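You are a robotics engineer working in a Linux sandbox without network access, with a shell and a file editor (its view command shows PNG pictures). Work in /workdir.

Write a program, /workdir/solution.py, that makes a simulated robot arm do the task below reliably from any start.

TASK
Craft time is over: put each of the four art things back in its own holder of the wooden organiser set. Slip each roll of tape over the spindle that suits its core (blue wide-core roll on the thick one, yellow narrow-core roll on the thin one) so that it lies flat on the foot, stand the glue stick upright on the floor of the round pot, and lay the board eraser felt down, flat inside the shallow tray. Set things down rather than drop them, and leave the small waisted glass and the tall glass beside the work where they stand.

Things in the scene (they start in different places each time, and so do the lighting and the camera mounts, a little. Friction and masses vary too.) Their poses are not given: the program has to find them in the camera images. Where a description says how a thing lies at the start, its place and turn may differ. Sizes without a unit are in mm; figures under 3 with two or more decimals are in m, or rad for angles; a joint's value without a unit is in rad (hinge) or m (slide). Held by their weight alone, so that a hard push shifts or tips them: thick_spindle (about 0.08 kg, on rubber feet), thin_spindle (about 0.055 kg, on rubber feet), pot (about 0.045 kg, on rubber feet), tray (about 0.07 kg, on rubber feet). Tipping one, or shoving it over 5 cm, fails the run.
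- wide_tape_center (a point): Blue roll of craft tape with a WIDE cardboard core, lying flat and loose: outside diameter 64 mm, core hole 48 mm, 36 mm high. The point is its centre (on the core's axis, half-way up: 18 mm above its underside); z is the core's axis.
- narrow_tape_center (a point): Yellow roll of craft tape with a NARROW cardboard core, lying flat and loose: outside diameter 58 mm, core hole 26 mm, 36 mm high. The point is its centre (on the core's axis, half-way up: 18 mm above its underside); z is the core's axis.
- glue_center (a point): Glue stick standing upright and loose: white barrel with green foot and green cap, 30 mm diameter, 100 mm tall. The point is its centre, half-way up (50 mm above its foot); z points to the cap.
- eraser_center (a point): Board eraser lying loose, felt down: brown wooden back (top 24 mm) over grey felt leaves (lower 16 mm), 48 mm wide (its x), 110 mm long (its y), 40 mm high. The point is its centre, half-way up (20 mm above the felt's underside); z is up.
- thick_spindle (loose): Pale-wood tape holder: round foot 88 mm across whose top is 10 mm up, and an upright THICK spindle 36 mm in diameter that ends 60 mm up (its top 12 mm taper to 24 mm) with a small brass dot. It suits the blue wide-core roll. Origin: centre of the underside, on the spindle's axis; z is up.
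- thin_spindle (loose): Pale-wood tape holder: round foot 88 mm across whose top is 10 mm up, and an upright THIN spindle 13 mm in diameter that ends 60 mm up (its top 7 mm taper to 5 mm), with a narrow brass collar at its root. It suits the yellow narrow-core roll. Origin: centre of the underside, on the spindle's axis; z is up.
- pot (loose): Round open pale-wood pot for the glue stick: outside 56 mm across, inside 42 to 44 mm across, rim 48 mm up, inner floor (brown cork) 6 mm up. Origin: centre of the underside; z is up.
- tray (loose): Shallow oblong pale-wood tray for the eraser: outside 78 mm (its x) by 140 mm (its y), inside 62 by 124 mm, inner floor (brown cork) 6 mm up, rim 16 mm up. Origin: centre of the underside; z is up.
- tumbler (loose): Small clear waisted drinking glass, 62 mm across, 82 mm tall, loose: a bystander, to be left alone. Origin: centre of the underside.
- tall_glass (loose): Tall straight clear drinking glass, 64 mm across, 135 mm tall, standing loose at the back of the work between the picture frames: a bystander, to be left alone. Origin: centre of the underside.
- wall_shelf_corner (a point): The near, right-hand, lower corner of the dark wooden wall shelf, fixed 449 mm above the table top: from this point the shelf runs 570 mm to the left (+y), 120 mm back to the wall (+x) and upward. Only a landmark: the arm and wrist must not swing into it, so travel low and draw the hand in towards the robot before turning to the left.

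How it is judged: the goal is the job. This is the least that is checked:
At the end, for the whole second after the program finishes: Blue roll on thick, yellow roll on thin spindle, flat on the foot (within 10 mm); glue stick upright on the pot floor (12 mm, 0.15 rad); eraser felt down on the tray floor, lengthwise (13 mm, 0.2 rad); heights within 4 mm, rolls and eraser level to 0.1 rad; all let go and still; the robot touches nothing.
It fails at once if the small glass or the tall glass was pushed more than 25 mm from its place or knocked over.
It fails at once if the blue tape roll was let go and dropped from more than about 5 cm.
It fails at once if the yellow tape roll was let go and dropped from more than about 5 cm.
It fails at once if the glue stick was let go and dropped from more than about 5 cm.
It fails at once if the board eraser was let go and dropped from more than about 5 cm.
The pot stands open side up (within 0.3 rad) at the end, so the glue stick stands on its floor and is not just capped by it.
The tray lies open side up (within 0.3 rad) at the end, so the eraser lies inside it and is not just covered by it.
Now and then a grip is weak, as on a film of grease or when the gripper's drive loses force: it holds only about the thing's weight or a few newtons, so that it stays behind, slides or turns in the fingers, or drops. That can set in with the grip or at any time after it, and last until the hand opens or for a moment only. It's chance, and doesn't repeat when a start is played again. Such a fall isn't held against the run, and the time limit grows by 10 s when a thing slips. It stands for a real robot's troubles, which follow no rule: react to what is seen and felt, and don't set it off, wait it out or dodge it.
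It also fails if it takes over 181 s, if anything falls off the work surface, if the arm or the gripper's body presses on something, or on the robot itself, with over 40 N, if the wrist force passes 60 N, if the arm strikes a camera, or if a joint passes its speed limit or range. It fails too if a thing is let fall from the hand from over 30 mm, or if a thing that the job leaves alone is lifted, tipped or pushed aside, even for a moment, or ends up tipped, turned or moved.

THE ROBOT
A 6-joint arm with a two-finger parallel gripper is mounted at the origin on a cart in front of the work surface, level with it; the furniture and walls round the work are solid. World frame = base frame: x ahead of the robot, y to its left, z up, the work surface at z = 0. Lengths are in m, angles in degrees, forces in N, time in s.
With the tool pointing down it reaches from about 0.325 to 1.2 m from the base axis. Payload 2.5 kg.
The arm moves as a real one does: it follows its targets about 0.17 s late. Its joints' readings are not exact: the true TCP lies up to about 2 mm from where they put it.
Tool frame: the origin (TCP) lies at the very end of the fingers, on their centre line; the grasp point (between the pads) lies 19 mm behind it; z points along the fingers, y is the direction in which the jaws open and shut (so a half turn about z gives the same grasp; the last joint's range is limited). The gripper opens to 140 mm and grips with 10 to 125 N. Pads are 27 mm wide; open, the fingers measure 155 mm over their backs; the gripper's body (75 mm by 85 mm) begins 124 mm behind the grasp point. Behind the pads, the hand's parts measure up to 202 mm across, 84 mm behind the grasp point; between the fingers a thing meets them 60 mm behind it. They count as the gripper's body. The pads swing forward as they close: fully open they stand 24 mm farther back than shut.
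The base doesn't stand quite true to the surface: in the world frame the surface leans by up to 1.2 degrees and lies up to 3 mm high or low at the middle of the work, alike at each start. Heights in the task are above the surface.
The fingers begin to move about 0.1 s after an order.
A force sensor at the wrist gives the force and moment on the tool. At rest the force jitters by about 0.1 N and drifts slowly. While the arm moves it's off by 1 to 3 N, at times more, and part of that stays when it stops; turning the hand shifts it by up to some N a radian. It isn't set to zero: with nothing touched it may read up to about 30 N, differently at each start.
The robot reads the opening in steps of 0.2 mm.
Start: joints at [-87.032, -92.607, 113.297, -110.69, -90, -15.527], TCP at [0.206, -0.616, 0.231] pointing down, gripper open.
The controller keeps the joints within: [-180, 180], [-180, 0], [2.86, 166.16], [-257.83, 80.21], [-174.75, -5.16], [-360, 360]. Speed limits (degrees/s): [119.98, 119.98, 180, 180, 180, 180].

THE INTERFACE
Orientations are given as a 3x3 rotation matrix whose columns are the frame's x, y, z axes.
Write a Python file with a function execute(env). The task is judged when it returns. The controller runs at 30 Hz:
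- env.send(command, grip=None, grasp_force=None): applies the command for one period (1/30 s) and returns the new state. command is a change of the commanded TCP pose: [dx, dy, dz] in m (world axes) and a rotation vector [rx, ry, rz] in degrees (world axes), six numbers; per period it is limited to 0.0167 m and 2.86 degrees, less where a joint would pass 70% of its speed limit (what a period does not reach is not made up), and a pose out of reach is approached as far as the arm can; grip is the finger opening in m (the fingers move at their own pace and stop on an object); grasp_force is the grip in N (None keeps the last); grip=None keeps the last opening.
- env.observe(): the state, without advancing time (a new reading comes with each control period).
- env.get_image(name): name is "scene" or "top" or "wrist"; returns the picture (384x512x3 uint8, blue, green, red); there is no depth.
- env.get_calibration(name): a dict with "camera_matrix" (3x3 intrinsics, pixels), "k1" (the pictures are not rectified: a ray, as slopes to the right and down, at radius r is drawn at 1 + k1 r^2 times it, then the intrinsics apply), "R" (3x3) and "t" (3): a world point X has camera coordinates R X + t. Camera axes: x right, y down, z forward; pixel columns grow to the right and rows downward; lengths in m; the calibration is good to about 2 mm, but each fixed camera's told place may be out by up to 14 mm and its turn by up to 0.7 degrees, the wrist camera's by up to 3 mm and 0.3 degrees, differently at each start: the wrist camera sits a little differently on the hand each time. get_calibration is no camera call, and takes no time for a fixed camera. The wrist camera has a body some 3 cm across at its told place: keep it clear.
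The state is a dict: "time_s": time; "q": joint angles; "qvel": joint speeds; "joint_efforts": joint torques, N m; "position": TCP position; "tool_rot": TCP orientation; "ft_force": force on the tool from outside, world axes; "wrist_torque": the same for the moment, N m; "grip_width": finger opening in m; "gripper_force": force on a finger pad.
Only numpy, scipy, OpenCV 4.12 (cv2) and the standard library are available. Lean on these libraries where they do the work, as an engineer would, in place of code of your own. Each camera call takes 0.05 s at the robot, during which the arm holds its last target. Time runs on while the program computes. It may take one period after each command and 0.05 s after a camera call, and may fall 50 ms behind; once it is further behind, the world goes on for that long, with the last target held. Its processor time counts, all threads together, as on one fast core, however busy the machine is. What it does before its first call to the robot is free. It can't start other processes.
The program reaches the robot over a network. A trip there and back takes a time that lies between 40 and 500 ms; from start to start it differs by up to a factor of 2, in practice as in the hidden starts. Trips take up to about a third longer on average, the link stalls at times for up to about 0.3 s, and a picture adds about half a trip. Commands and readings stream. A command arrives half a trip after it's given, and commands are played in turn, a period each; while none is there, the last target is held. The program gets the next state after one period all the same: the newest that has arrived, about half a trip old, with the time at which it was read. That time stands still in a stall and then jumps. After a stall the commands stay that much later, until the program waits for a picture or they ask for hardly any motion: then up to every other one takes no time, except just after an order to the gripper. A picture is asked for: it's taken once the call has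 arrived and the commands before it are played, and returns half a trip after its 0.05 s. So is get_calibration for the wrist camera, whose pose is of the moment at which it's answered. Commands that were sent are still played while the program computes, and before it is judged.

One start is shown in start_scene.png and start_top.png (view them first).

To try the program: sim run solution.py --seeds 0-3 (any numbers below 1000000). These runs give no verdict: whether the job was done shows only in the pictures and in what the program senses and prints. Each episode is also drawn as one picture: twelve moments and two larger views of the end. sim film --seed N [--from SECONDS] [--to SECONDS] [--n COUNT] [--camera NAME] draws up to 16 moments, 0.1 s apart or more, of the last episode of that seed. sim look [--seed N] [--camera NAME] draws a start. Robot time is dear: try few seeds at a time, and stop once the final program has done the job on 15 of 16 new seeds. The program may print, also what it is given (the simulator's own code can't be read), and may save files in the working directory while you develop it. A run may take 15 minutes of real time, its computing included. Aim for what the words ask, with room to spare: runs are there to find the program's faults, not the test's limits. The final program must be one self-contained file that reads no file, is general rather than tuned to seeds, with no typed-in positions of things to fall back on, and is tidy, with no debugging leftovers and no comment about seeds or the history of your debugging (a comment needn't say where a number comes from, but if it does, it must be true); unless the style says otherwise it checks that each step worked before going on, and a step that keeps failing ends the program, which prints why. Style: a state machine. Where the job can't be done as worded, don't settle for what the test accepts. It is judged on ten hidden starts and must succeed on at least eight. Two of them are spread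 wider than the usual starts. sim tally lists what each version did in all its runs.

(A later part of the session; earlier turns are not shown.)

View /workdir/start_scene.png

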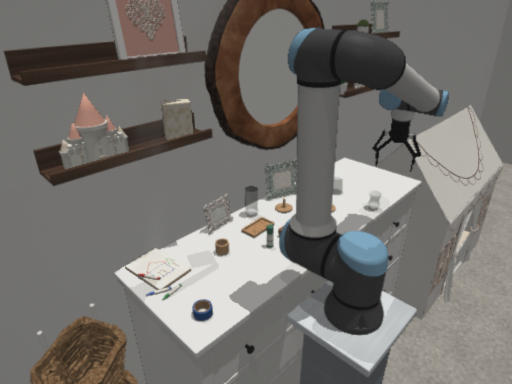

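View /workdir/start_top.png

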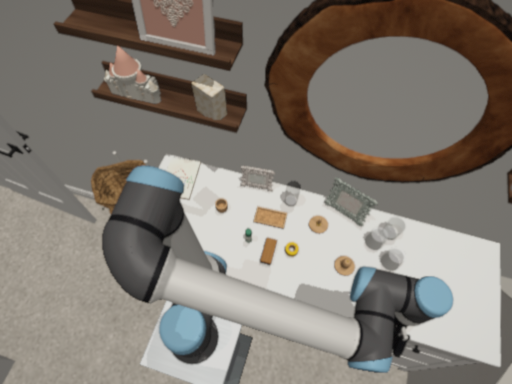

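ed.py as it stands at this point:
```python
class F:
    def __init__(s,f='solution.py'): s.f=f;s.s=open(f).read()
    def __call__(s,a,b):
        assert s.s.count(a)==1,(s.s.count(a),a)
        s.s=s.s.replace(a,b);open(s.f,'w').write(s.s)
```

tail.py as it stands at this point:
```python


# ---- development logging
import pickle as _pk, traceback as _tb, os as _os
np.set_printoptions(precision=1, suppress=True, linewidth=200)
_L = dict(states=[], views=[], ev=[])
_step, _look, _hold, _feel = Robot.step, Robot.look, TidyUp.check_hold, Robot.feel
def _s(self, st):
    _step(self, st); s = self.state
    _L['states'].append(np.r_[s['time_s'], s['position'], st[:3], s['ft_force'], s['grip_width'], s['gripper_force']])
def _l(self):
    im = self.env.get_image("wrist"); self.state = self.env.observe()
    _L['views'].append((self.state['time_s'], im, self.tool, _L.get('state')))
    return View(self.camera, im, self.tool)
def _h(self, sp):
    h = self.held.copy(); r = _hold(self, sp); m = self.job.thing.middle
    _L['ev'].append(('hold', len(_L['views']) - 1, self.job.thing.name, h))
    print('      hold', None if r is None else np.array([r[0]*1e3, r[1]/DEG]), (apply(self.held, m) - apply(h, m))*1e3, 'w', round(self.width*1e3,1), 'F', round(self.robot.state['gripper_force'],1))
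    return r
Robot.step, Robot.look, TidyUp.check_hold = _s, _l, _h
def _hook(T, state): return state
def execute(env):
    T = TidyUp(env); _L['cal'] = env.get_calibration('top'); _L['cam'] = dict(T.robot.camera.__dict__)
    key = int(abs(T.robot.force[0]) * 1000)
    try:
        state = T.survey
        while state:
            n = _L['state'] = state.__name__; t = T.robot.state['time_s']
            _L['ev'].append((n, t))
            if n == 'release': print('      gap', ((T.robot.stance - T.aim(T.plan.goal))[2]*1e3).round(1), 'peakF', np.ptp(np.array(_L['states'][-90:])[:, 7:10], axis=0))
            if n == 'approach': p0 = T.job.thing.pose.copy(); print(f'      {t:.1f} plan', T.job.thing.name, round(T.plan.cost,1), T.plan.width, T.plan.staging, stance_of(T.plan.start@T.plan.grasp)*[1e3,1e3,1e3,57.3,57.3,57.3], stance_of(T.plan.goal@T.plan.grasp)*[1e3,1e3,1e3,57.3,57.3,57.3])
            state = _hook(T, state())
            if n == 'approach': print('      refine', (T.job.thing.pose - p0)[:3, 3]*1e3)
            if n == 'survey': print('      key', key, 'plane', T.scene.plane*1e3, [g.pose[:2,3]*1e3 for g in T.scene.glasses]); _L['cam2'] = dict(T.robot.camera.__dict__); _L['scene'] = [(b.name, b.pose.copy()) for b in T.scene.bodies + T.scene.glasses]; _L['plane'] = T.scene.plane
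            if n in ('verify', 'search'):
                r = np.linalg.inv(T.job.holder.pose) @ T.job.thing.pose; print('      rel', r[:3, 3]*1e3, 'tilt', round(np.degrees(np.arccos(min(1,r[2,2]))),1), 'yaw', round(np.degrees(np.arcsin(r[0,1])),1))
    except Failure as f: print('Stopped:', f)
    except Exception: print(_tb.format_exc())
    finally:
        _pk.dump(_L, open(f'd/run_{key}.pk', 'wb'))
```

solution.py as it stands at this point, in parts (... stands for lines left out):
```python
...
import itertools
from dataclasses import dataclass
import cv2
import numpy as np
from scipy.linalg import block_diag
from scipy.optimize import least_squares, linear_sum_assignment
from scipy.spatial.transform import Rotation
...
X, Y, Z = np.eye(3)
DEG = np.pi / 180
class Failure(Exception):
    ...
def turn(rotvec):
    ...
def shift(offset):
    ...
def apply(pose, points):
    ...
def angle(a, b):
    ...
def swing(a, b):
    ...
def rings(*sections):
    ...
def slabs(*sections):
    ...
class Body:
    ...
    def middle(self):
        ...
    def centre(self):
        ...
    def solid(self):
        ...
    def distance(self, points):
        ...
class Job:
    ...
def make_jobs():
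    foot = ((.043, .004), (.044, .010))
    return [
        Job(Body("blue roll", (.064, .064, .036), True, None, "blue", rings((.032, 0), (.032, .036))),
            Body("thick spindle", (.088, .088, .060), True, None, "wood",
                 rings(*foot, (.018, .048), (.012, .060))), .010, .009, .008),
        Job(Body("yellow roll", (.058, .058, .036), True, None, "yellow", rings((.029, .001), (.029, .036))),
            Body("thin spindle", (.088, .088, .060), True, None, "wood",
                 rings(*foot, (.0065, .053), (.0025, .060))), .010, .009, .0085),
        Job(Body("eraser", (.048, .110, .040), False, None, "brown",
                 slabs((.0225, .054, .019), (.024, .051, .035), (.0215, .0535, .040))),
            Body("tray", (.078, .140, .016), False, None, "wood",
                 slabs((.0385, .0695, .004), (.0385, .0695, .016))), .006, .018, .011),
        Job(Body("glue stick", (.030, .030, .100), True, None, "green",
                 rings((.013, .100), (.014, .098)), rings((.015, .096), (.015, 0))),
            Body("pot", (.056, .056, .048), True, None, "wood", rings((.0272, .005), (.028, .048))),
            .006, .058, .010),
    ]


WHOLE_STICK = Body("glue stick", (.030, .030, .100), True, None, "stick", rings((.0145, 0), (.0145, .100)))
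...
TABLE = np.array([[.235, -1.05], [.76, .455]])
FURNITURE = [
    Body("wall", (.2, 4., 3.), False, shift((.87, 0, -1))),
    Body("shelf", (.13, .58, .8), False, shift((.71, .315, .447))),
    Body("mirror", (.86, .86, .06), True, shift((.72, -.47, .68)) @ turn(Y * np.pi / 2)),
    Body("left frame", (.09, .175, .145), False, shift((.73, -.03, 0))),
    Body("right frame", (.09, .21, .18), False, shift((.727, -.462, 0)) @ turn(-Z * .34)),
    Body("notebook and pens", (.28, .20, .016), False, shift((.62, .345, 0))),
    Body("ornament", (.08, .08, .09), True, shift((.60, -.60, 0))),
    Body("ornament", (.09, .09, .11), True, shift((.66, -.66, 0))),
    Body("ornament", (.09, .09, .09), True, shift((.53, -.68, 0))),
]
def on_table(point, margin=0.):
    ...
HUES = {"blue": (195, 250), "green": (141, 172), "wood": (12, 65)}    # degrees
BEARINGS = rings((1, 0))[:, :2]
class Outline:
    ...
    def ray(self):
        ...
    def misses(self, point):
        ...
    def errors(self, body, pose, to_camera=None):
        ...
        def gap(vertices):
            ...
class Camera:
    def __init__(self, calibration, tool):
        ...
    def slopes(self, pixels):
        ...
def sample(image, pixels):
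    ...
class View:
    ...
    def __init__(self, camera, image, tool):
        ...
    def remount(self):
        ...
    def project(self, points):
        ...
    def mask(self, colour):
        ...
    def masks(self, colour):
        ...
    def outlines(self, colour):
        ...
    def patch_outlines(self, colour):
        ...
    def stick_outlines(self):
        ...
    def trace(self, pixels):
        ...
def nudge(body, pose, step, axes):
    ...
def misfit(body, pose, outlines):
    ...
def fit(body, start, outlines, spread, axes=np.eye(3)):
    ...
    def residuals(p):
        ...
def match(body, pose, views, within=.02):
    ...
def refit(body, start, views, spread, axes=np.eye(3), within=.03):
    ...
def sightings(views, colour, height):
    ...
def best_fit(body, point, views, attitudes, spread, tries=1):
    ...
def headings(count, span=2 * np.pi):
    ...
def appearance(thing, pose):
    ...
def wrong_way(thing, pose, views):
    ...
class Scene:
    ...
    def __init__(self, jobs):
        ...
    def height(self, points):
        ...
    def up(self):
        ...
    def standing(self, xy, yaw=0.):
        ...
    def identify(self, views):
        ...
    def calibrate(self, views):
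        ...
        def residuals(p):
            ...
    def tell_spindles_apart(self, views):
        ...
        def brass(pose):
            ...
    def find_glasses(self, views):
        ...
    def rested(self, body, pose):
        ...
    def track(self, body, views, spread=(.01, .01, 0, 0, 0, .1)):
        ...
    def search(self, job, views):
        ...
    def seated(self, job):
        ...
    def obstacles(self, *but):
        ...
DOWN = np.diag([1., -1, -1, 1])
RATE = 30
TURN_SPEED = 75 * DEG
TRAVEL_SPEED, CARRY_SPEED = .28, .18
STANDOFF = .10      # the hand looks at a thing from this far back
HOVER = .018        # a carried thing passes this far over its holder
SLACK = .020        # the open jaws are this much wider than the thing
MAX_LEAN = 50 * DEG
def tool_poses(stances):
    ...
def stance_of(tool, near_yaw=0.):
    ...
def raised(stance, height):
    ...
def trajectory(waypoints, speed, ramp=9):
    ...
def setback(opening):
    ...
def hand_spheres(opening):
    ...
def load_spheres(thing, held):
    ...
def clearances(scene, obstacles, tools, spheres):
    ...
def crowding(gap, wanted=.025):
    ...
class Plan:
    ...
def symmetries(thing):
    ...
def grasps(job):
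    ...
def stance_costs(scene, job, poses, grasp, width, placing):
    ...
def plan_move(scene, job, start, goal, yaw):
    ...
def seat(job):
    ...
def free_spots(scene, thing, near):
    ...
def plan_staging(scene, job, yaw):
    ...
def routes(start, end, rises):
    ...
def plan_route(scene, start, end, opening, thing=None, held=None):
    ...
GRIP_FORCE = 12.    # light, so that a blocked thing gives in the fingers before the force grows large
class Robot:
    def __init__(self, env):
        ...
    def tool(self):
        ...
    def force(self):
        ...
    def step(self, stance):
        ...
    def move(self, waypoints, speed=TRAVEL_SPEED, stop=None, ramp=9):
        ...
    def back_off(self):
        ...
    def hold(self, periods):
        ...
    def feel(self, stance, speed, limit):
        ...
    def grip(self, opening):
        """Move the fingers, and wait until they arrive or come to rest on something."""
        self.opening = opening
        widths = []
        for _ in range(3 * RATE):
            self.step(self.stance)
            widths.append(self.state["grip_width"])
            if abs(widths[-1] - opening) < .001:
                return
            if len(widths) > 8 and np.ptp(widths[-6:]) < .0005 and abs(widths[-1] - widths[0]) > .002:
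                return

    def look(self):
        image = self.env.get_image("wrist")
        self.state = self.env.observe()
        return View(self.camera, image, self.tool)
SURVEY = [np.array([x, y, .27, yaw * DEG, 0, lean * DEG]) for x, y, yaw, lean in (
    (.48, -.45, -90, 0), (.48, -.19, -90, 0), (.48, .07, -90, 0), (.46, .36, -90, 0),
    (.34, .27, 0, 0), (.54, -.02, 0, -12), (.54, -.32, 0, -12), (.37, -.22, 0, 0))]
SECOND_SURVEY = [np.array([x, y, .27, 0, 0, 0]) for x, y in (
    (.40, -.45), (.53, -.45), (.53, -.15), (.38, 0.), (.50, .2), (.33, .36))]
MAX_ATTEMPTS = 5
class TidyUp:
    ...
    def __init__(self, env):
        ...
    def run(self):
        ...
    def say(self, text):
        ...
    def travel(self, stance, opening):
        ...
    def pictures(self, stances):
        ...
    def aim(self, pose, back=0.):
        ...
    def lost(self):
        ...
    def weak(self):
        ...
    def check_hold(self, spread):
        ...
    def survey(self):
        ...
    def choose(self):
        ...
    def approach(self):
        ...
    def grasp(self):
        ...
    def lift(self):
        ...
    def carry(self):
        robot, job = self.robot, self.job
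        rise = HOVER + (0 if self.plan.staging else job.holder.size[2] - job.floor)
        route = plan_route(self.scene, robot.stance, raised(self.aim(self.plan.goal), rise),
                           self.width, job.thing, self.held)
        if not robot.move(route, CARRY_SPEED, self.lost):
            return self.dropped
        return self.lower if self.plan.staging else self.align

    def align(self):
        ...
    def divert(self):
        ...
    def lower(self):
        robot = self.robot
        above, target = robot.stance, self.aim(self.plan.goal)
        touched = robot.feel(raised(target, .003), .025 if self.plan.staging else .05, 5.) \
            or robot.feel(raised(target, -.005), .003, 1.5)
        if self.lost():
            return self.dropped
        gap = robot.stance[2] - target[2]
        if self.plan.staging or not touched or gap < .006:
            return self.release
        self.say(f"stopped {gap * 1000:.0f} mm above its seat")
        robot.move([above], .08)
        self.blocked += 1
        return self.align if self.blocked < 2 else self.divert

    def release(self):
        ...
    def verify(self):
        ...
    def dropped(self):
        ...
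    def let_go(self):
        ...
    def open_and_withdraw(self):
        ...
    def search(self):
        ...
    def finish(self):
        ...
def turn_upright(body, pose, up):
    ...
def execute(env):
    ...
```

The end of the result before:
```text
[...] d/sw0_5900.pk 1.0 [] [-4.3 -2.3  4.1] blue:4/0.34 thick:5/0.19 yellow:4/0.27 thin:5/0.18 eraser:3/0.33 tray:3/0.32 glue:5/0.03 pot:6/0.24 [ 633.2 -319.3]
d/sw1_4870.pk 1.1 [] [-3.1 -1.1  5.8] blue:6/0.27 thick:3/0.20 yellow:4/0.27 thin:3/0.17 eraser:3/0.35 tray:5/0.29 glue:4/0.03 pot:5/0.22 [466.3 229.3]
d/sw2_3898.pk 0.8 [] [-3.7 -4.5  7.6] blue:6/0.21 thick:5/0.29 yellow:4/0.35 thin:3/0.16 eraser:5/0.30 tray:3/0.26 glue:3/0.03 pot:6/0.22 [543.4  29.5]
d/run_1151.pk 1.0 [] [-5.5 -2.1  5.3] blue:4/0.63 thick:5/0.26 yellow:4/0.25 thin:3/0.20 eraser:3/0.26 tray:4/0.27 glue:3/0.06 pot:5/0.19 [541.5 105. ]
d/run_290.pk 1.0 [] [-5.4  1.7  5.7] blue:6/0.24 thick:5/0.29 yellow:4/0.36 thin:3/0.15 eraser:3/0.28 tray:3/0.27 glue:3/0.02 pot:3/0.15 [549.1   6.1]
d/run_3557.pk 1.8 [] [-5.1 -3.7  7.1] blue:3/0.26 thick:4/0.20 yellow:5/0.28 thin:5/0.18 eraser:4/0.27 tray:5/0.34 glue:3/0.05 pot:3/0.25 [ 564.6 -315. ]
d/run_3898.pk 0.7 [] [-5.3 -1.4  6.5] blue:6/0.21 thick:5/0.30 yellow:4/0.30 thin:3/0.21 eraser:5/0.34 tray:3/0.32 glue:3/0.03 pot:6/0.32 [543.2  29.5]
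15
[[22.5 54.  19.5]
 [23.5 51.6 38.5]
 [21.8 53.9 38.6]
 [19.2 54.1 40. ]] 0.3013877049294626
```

```bash
cd /workdir; python3 - <<'E'
from ed import F
R=F()
def between(a,b,new):
    i=R.s.index(a);j=R.s.index(b,i);R(R.s[i:j],new)
R("slabs((.0225, .054, .019), (.024, .051, .035), (.0215, .0535, .040))","slabs((.0225, .054, .019), (.0235, .052, .0385), (.0215, .0542, .0395))")
between("        widths = []\n","    def look",'''        widths = []
        for _ in range(3 * RATE):
            read_at = self.state["time_s"]
            self.step(self.stance)
            if self.state["time_s"] == read_at:
                continue
            widths.append(self.state["grip_width"])
            if abs(widths[-1] - opening) < .001:
                return
            if len(widths) > 8 and np.ptp(widths[-7:]) < .0005 and abs(widths[-1] - widths[0]) > .002:
                return

''')
between("        if not robot.move(route, CARRY_SPEED, self.lost):","    def align",'''        already_weak = self.weak()
        if not robot.move(route, CARRY_SPEED, lambda: self.lost() or self.weak() and not already_weak):
            return self.dropped if self.lost() else self.rescue
        return self.lower if self.plan.staging else self.align

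    def rescue(self):
        """The grip has weakened on the way: set the thing down on the spot if there is room."""
        robot, scene, thing = self.robot, self.scene, self.job.thing
        self.say("the grip is weakening")
        tool = tool_poses(robot.stance)[0]
        goal = scene.rested(thing, tool @ self.held)
        spheres = np.vstack([hand_spheres(self.width + SLACK), load_spheres(thing, self.held)])
        gap, _ = clearances(scene, scene.obstacles(thing), (goal @ np.linalg.inv(self.held))[None], spheres)
        if gap[0] < .012 or not on_table(goal[:3, 3], .06):
            robot.move([robot.stance])
            return self.carry
        self.plan.goal, self.plan.staging = goal, True
        robot.move([raised(self.aim(goal), .018)], .15, self.lost, 4)
        return self.dropped if self.lost() else self.lower

''')
R(".025 if self.plan.staging else .05, 5.)",".03 if self.plan.staging else .05, 5.)")
T=F('tail.py')
T("            if n == 'release'","            if n in ('rescue','dropped'): print('     ', n, T.robot.tool[:3,3]*1e3, T.robot.state['gripper_force'], T.robot.state['grip_width'])\n            if n == 'release'")
E
time ./go 2-5
```

```text
seed 2: ran (77.57 s, 1.15 s of it while the program computed)
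  peaks (forces smoothed over 0.04 s; joint_speed as a share of its limit): {'wrist_N': 13.1, 'joint_speed': 0.44}
  printed:
      17.2 s  everything found
          key 290 plane [-5.3  1.8  5.9] [array([ 714., -174.]), array([ 308., -434.])]
          17.2 plan eraser 1.6 0.048 False [ 367.5 -267.1    9.    66.4    0.3   -0.1] [ 434.  -538.5   13.5  109.8    0.3   -0.1]
          refine [-0.9 -0.4  0. ]
          hold [1.3 0.5] [ 0.1 -0.3 -1.2] w 47.6 F 12.2
          hold [0.5 0. ] [ 0.4 -0.   0.3] w 47.6 F 12.2
          gap 1.4 peakF [1.2 2.  6.9]
      31.2 s  eraser: in its holder
          rel [-0.2  0.1  6.9] tilt 0.4 yaw -0.6
          31.2 plan blue roll 0.2 0.064 False [ 549.2 -124.5   -0.8  105.     0.3   -0.1] [549.1   6.    9.9 105.    0.3  -0.1]
          refine [-1.3 -0.9  0. ]
          hold [1.2 0.4] [-0.7 -0.3  0.9] w 64.6 F 12.3
          hold [0.3 0.1] [-0.1 -0.1  0.3] w 64.6 F 12.3
          gap -0.6 peakF [3.  2.  9.5]
      46.0 s  blue roll: in its holder
          rel [0.3 0.7 9.1] tilt 0.5 yaw -75.0
          46.0 plan yellow roll 0.2 0.058 False [426.3   3.8   0.5 105.    0.3  -0.1] [365.6 256.9  11.9 105.    0.3  -0.1]
          refine [-0.5 -1.4  0. ]
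          hold [0.9 0.3] [-0.6 -0.3  0.6] w 58.4 F 12.7
          hold [0.3 0.2] [-0.1 -0.1  0.3] w 58.4 F 12.7
          gap -0.1 peakF [ 5.3  1.4 14.8]
      60.0 s  yellow roll: in its holder
          rel [0.2 0.9 9.4] tilt 0.3 yaw -75.0
          60.0 plan glue stick 1.0 0.03 False [ 490.6  221.2   53.6 -165.     0.3   -0.1] [ 643.9 -227.5   57.3 -165.     0.3   -0.1]
          refine [ 0.3 -0.9  0. ]
          hold [0.1 0.1] [-0.1 -0.  -0. ] w 29.1 F 14.9
          hold [0.2 0.1] [-0.  -0.1 -0.2] w 29.1 F 14.9
          gap 0.1 peakF [ 1.8  1.6 10.5]
      76.2 s  glue stick: in its holder
          rel [-0.1 -0.3  6. ] tilt 0.0 yaw 15.0
      76.2 s  all four things are in their holders
seed 3: ran (79.59 s, 1.09 s of it while the program computed)
  peaks (forces smoothed over 0.04 s; joint_speed as a share of its limit): {'wrist_N': 19.16, 'joint_speed': 0.45}
  printed:
      17.4 s  everything found
          key 3557 plane [-5.2 -2.3  7.6] [array([ 692., -186.]), array([ 420., -540.])]
          17.4 plan blue roll 0.3 0.064 False [ 443.8 -230.3   -1.6    0.     0.4    0.1] [ 564.7 -315.1    7.5    0.     0.4    0.1]
          refine [-0.9  0.   0. ]
          hold [1.2 0.3] [-1.1 -0.3  0.4] w 62.7 F 12.9
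          hold [0. 0.] [ 0. -0.  0.] w 62.7 F 12.9
          gap 0.1 peakF [ 7.1  6.8 19.4]
      33.0 s  blue roll: in its holder
          rel [ 1.  -0.1  9.8] tilt 0.4 yaw 0.0
          33.0 plan eraser 1.0 0.048 False [ 334.9 -346.6    8.8  -77.1    0.4    0.1] [520.9  22.1  17.2 -65.5   0.4   0.1]
          refine [-0.3  0.5  0. ]
          hold [1.9 0.3] [ 0.2 -0.1 -1.9] w 47.6 F 12.0
          hold [0.8 0.7] [ 0.4  0.  -0.6] w 47.6 F 12.0
          gap 2.0 peakF [ 4.5  2.2 15.4]
      48.0 s  eraser: in its holder
          rel [ 0.9 -0.2  7.8] tilt 0.4 yaw -0.2
          48.0 plan yellow roll 0.2 0.058 False [431.9 -69.6   0.5 -60.    0.4   0.1] [ 575.9 -173.5    9.4  -60.     0.4    0.1]
          refine [-0.3 -0.2  0. ]
          hold [0.9 0.2] [-0.8 -0.1  0.4] w 57.9 F 12.5
          hold [0.8 0.2] [-0.1 -0.   0.8] w 57.9 F 12.5
          gap -0.6 peakF [ 6.7  3.7 16.7]
      63.0 s  yellow roll: in its holder
          rel [ 0.7 -0.3 10.1] tilt 0.1 yaw 60.0
          63.0 plan glue stick 0.1 0.03 False [393.7 342.5  55.4 -60.    0.4   0.1] [480.1 219.7  60.3 -60.    0.4   0.1]
          refine [-0.2 -0.1  0. ]
          hold [0.1 0.1] [ 0.1 -0.1  0. ] w 29.3 F 14.9
          hold [0. 0.] [-0.  0. -0.] w 29.3 F 14.9
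          gap 0.6 peakF [ 4.4  1.9 15. ]
      78.2 s  glue stick: in its holder
          rel [ 0.1 -0.3  6.1] tilt 0.0 yaw 60.0
      78.2 s  all four things are in their holders
seed 4: ran (79.0 s, 0.93 s of it while the program computed)
  peaks (forces smoothed over 0.04 s; joint_speed as a share of its limit): {'wrist_N': 15.74, 'joint_speed': 0.44}
  printed:
      17.4 s  everything found
          key 8817 plane [-6.1 -4.2  5.5] [array([628., -56.]), array([ 488., -566.])]
          17.4 plan blue roll 0.4 0.064 False [ 411.4 -222.9   -1.9  -30.     0.3    0.2] [ 601.1 -278.6    7.   -30.     0.3    0.2]
          refine [-0.3  0.3  0. ]
          hold [0.9 0.2] [-0.7 -0.4  0.4] w 64.3 F 12.3
          hold [0.7 0.3] [-0.2 -0.   0.7] w 64.3 F 12.3
          gap -0.4 peakF [ 5.7  4.4 14.7]
      32.2 s  blue roll: in its holder
          rel [ 0.6 -0.1  9.2] tilt 0.4 yaw 29.9
          32.2 plan eraser 1.7 0.048 False [ 540.1 -138.1    9.   -58.     0.3    0.2] [ 457.1 -415.5   13.8  -85.5    0.3    0.2]
          refine [-0.9 -0.2  0. ]
          hold [1.  0.3] [ 0.5 -0.4 -0.7] w 47.6 F 12.3
          hold [0.2 0.9] [-0.  -0.  -0.2] w 47.6 F 12.3
          gap 1.8 peakF [2.4 3.7 8.6]
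      45.5 s  eraser: in its holder
          rel [0.7 0.4 7.1] tilt 0.7 yaw 1.2
          45.5 plan yellow roll 0.2 0.058 False [482.5   8.6  -0.1 -90.    0.3   0.2] [535.4 162.9  10.5 -90.    0.3   0.2]
          refine [-0.1 -0.9  0. ]
          hold [0.8 0.3] [ 0.2 -0.5  0.7] w 57.7 F 12.7
          hold [0.6 0.3] [ 0.3 -0.  -0.5] w 57.7 F 12.7
          gap 0.4 peakF [ 7.7  1.6 16.3]
      61.1 s  yellow roll: in its holder
          rel [0.2 1.  9.3] tilt 0.2 yaw 89.9
          61.1 plan glue stick 3.8 0.03 False [ 350.2  259.    54.1 -105.    14.8   -3.7] [ 662.2 -155.6   56.5 -120.1   13.3   -7.3]
          refine [1.  0.6 0. ]
          hold [0.5 0.1] [ 0.4 -0.2  0.1] w 29.3 F 15.2
          hold [0.4 0.1] [-0.  -0.  -0.4] w 29.3 F 15.3
          gap 0.7 peakF [ 4.   1.9 13. ]
      77.6 s  glue stick: in its holder
          rel [0.2 0.6 6.1] tilt 0.0 yaw 60.1
      77.6 s  all four things are in their holders
seed 5: ran (78.99 s, 1.35 s of it while the program computed)
  peaks (forces smoothed over 0.04 s; joint_speed as a share of its limit): {'wrist_N': 14.58, 'joint_speed': 0.45}
  printed:
      17.5 s  everything found
          key 1768 plane [-6.  -7.6  5.2] [array([ 720., -188.]), array([ 396., -546.])]
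          17.5 plan glue stick 0.2 0.03 False [ 368.8 -238.2   51.3   -0.     0.3    0.4] [ 435.8 -350.6   56.2   -0.     0.3    0.4]
          refine [-0.8 -0.1  0. ]
          hold [0.5 0.1] [-0.5 -0.2 -0.2] w 29.3 F 13.3
          hold [0.2 0.1] [ 0.  -0.  -0.2] w 29.3 F 13.3
          gap 1.0 peakF [ 1.6  2.1 11.7]
      31.2 s  glue stick: in its holder
          rel [0.3 0.2 6.1] tilt 0.0 yaw 0.0
          31.2 plan yellow roll 0.2 0.058 False [ 459.5 -167.9   -0.8   -0.     0.3    0.4] [407.3 139.9  11.2  -0.    0.3   0.4]
          refine [-0.7  0.1  0. ]
          hold [2.1 0.4] [-2.  -0.3  0.3] w 58.4 F 19.6
          hold [0.1 0.1] [ 0.  -0.  -0.1] w 58.4 F 19.6
          gap 0.2 peakF [1.3 1.4 3.5]
      46.2 s  yellow roll: in its holder
          rel [0.  0.6 9.4] tilt 0.5 yaw -0.1
          46.2 plan eraser 2.8 0.048 False [427.8  42.2  10.8  15.4   0.3   0.4] [ 552.2 -307.5   14.    86.4    0.3    0.4]
          refine [-0.2 -0.3  0. ]
          hold [0.9 0.2] [-0.6 -0.4 -0.6] w 47.6 F 12.0
          hold [0.7 0.2] [ 0.3 -0.   0.6] w 47.6 F 12.0
          gap 1.4 peakF [1.  1.8 6.4]
      59.6 s  eraser: in its holder
          rel [ 1.  -0.4  4.8] tilt 0.6 yaw 0.3
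          59.6 plan blue roll 0.5 0.064 False [353.8 403.8   2.2 120.    0.3   0.4] [590.2 -72.3   7.9 120.    0.3   0.4]
          refine [-0.1 -1.6  0. ]
          hold [1.1 0.3] [-0.8 -0.3  0.6] w 62.1 F 12.2
          hold [0.5 0.2] [-0.1 -0.   0.5] w 62.1 F 12.2
          gap 0.4 peakF [ 5.6  2.9 15.7]
      77.6 s  blue roll: in its holder
          rel [0.4 0.3 9.3] tilt 0.3 yaw -60.0
      77.6 s  all four things are in their holders
seed 2 drawn, picture: /workdir/pics/film_17_2.png
seed 3 drawn, picture: /workdir/pics/film_17_3.png
seed 4 drawn, picture: /workdir/pics/film_17_4.png
seed 5 drawn, picture: /workdir/pics/film_17_5.png
4 run

real	5m21.551s
user	0m0.067s
sys	0m0.025s
```

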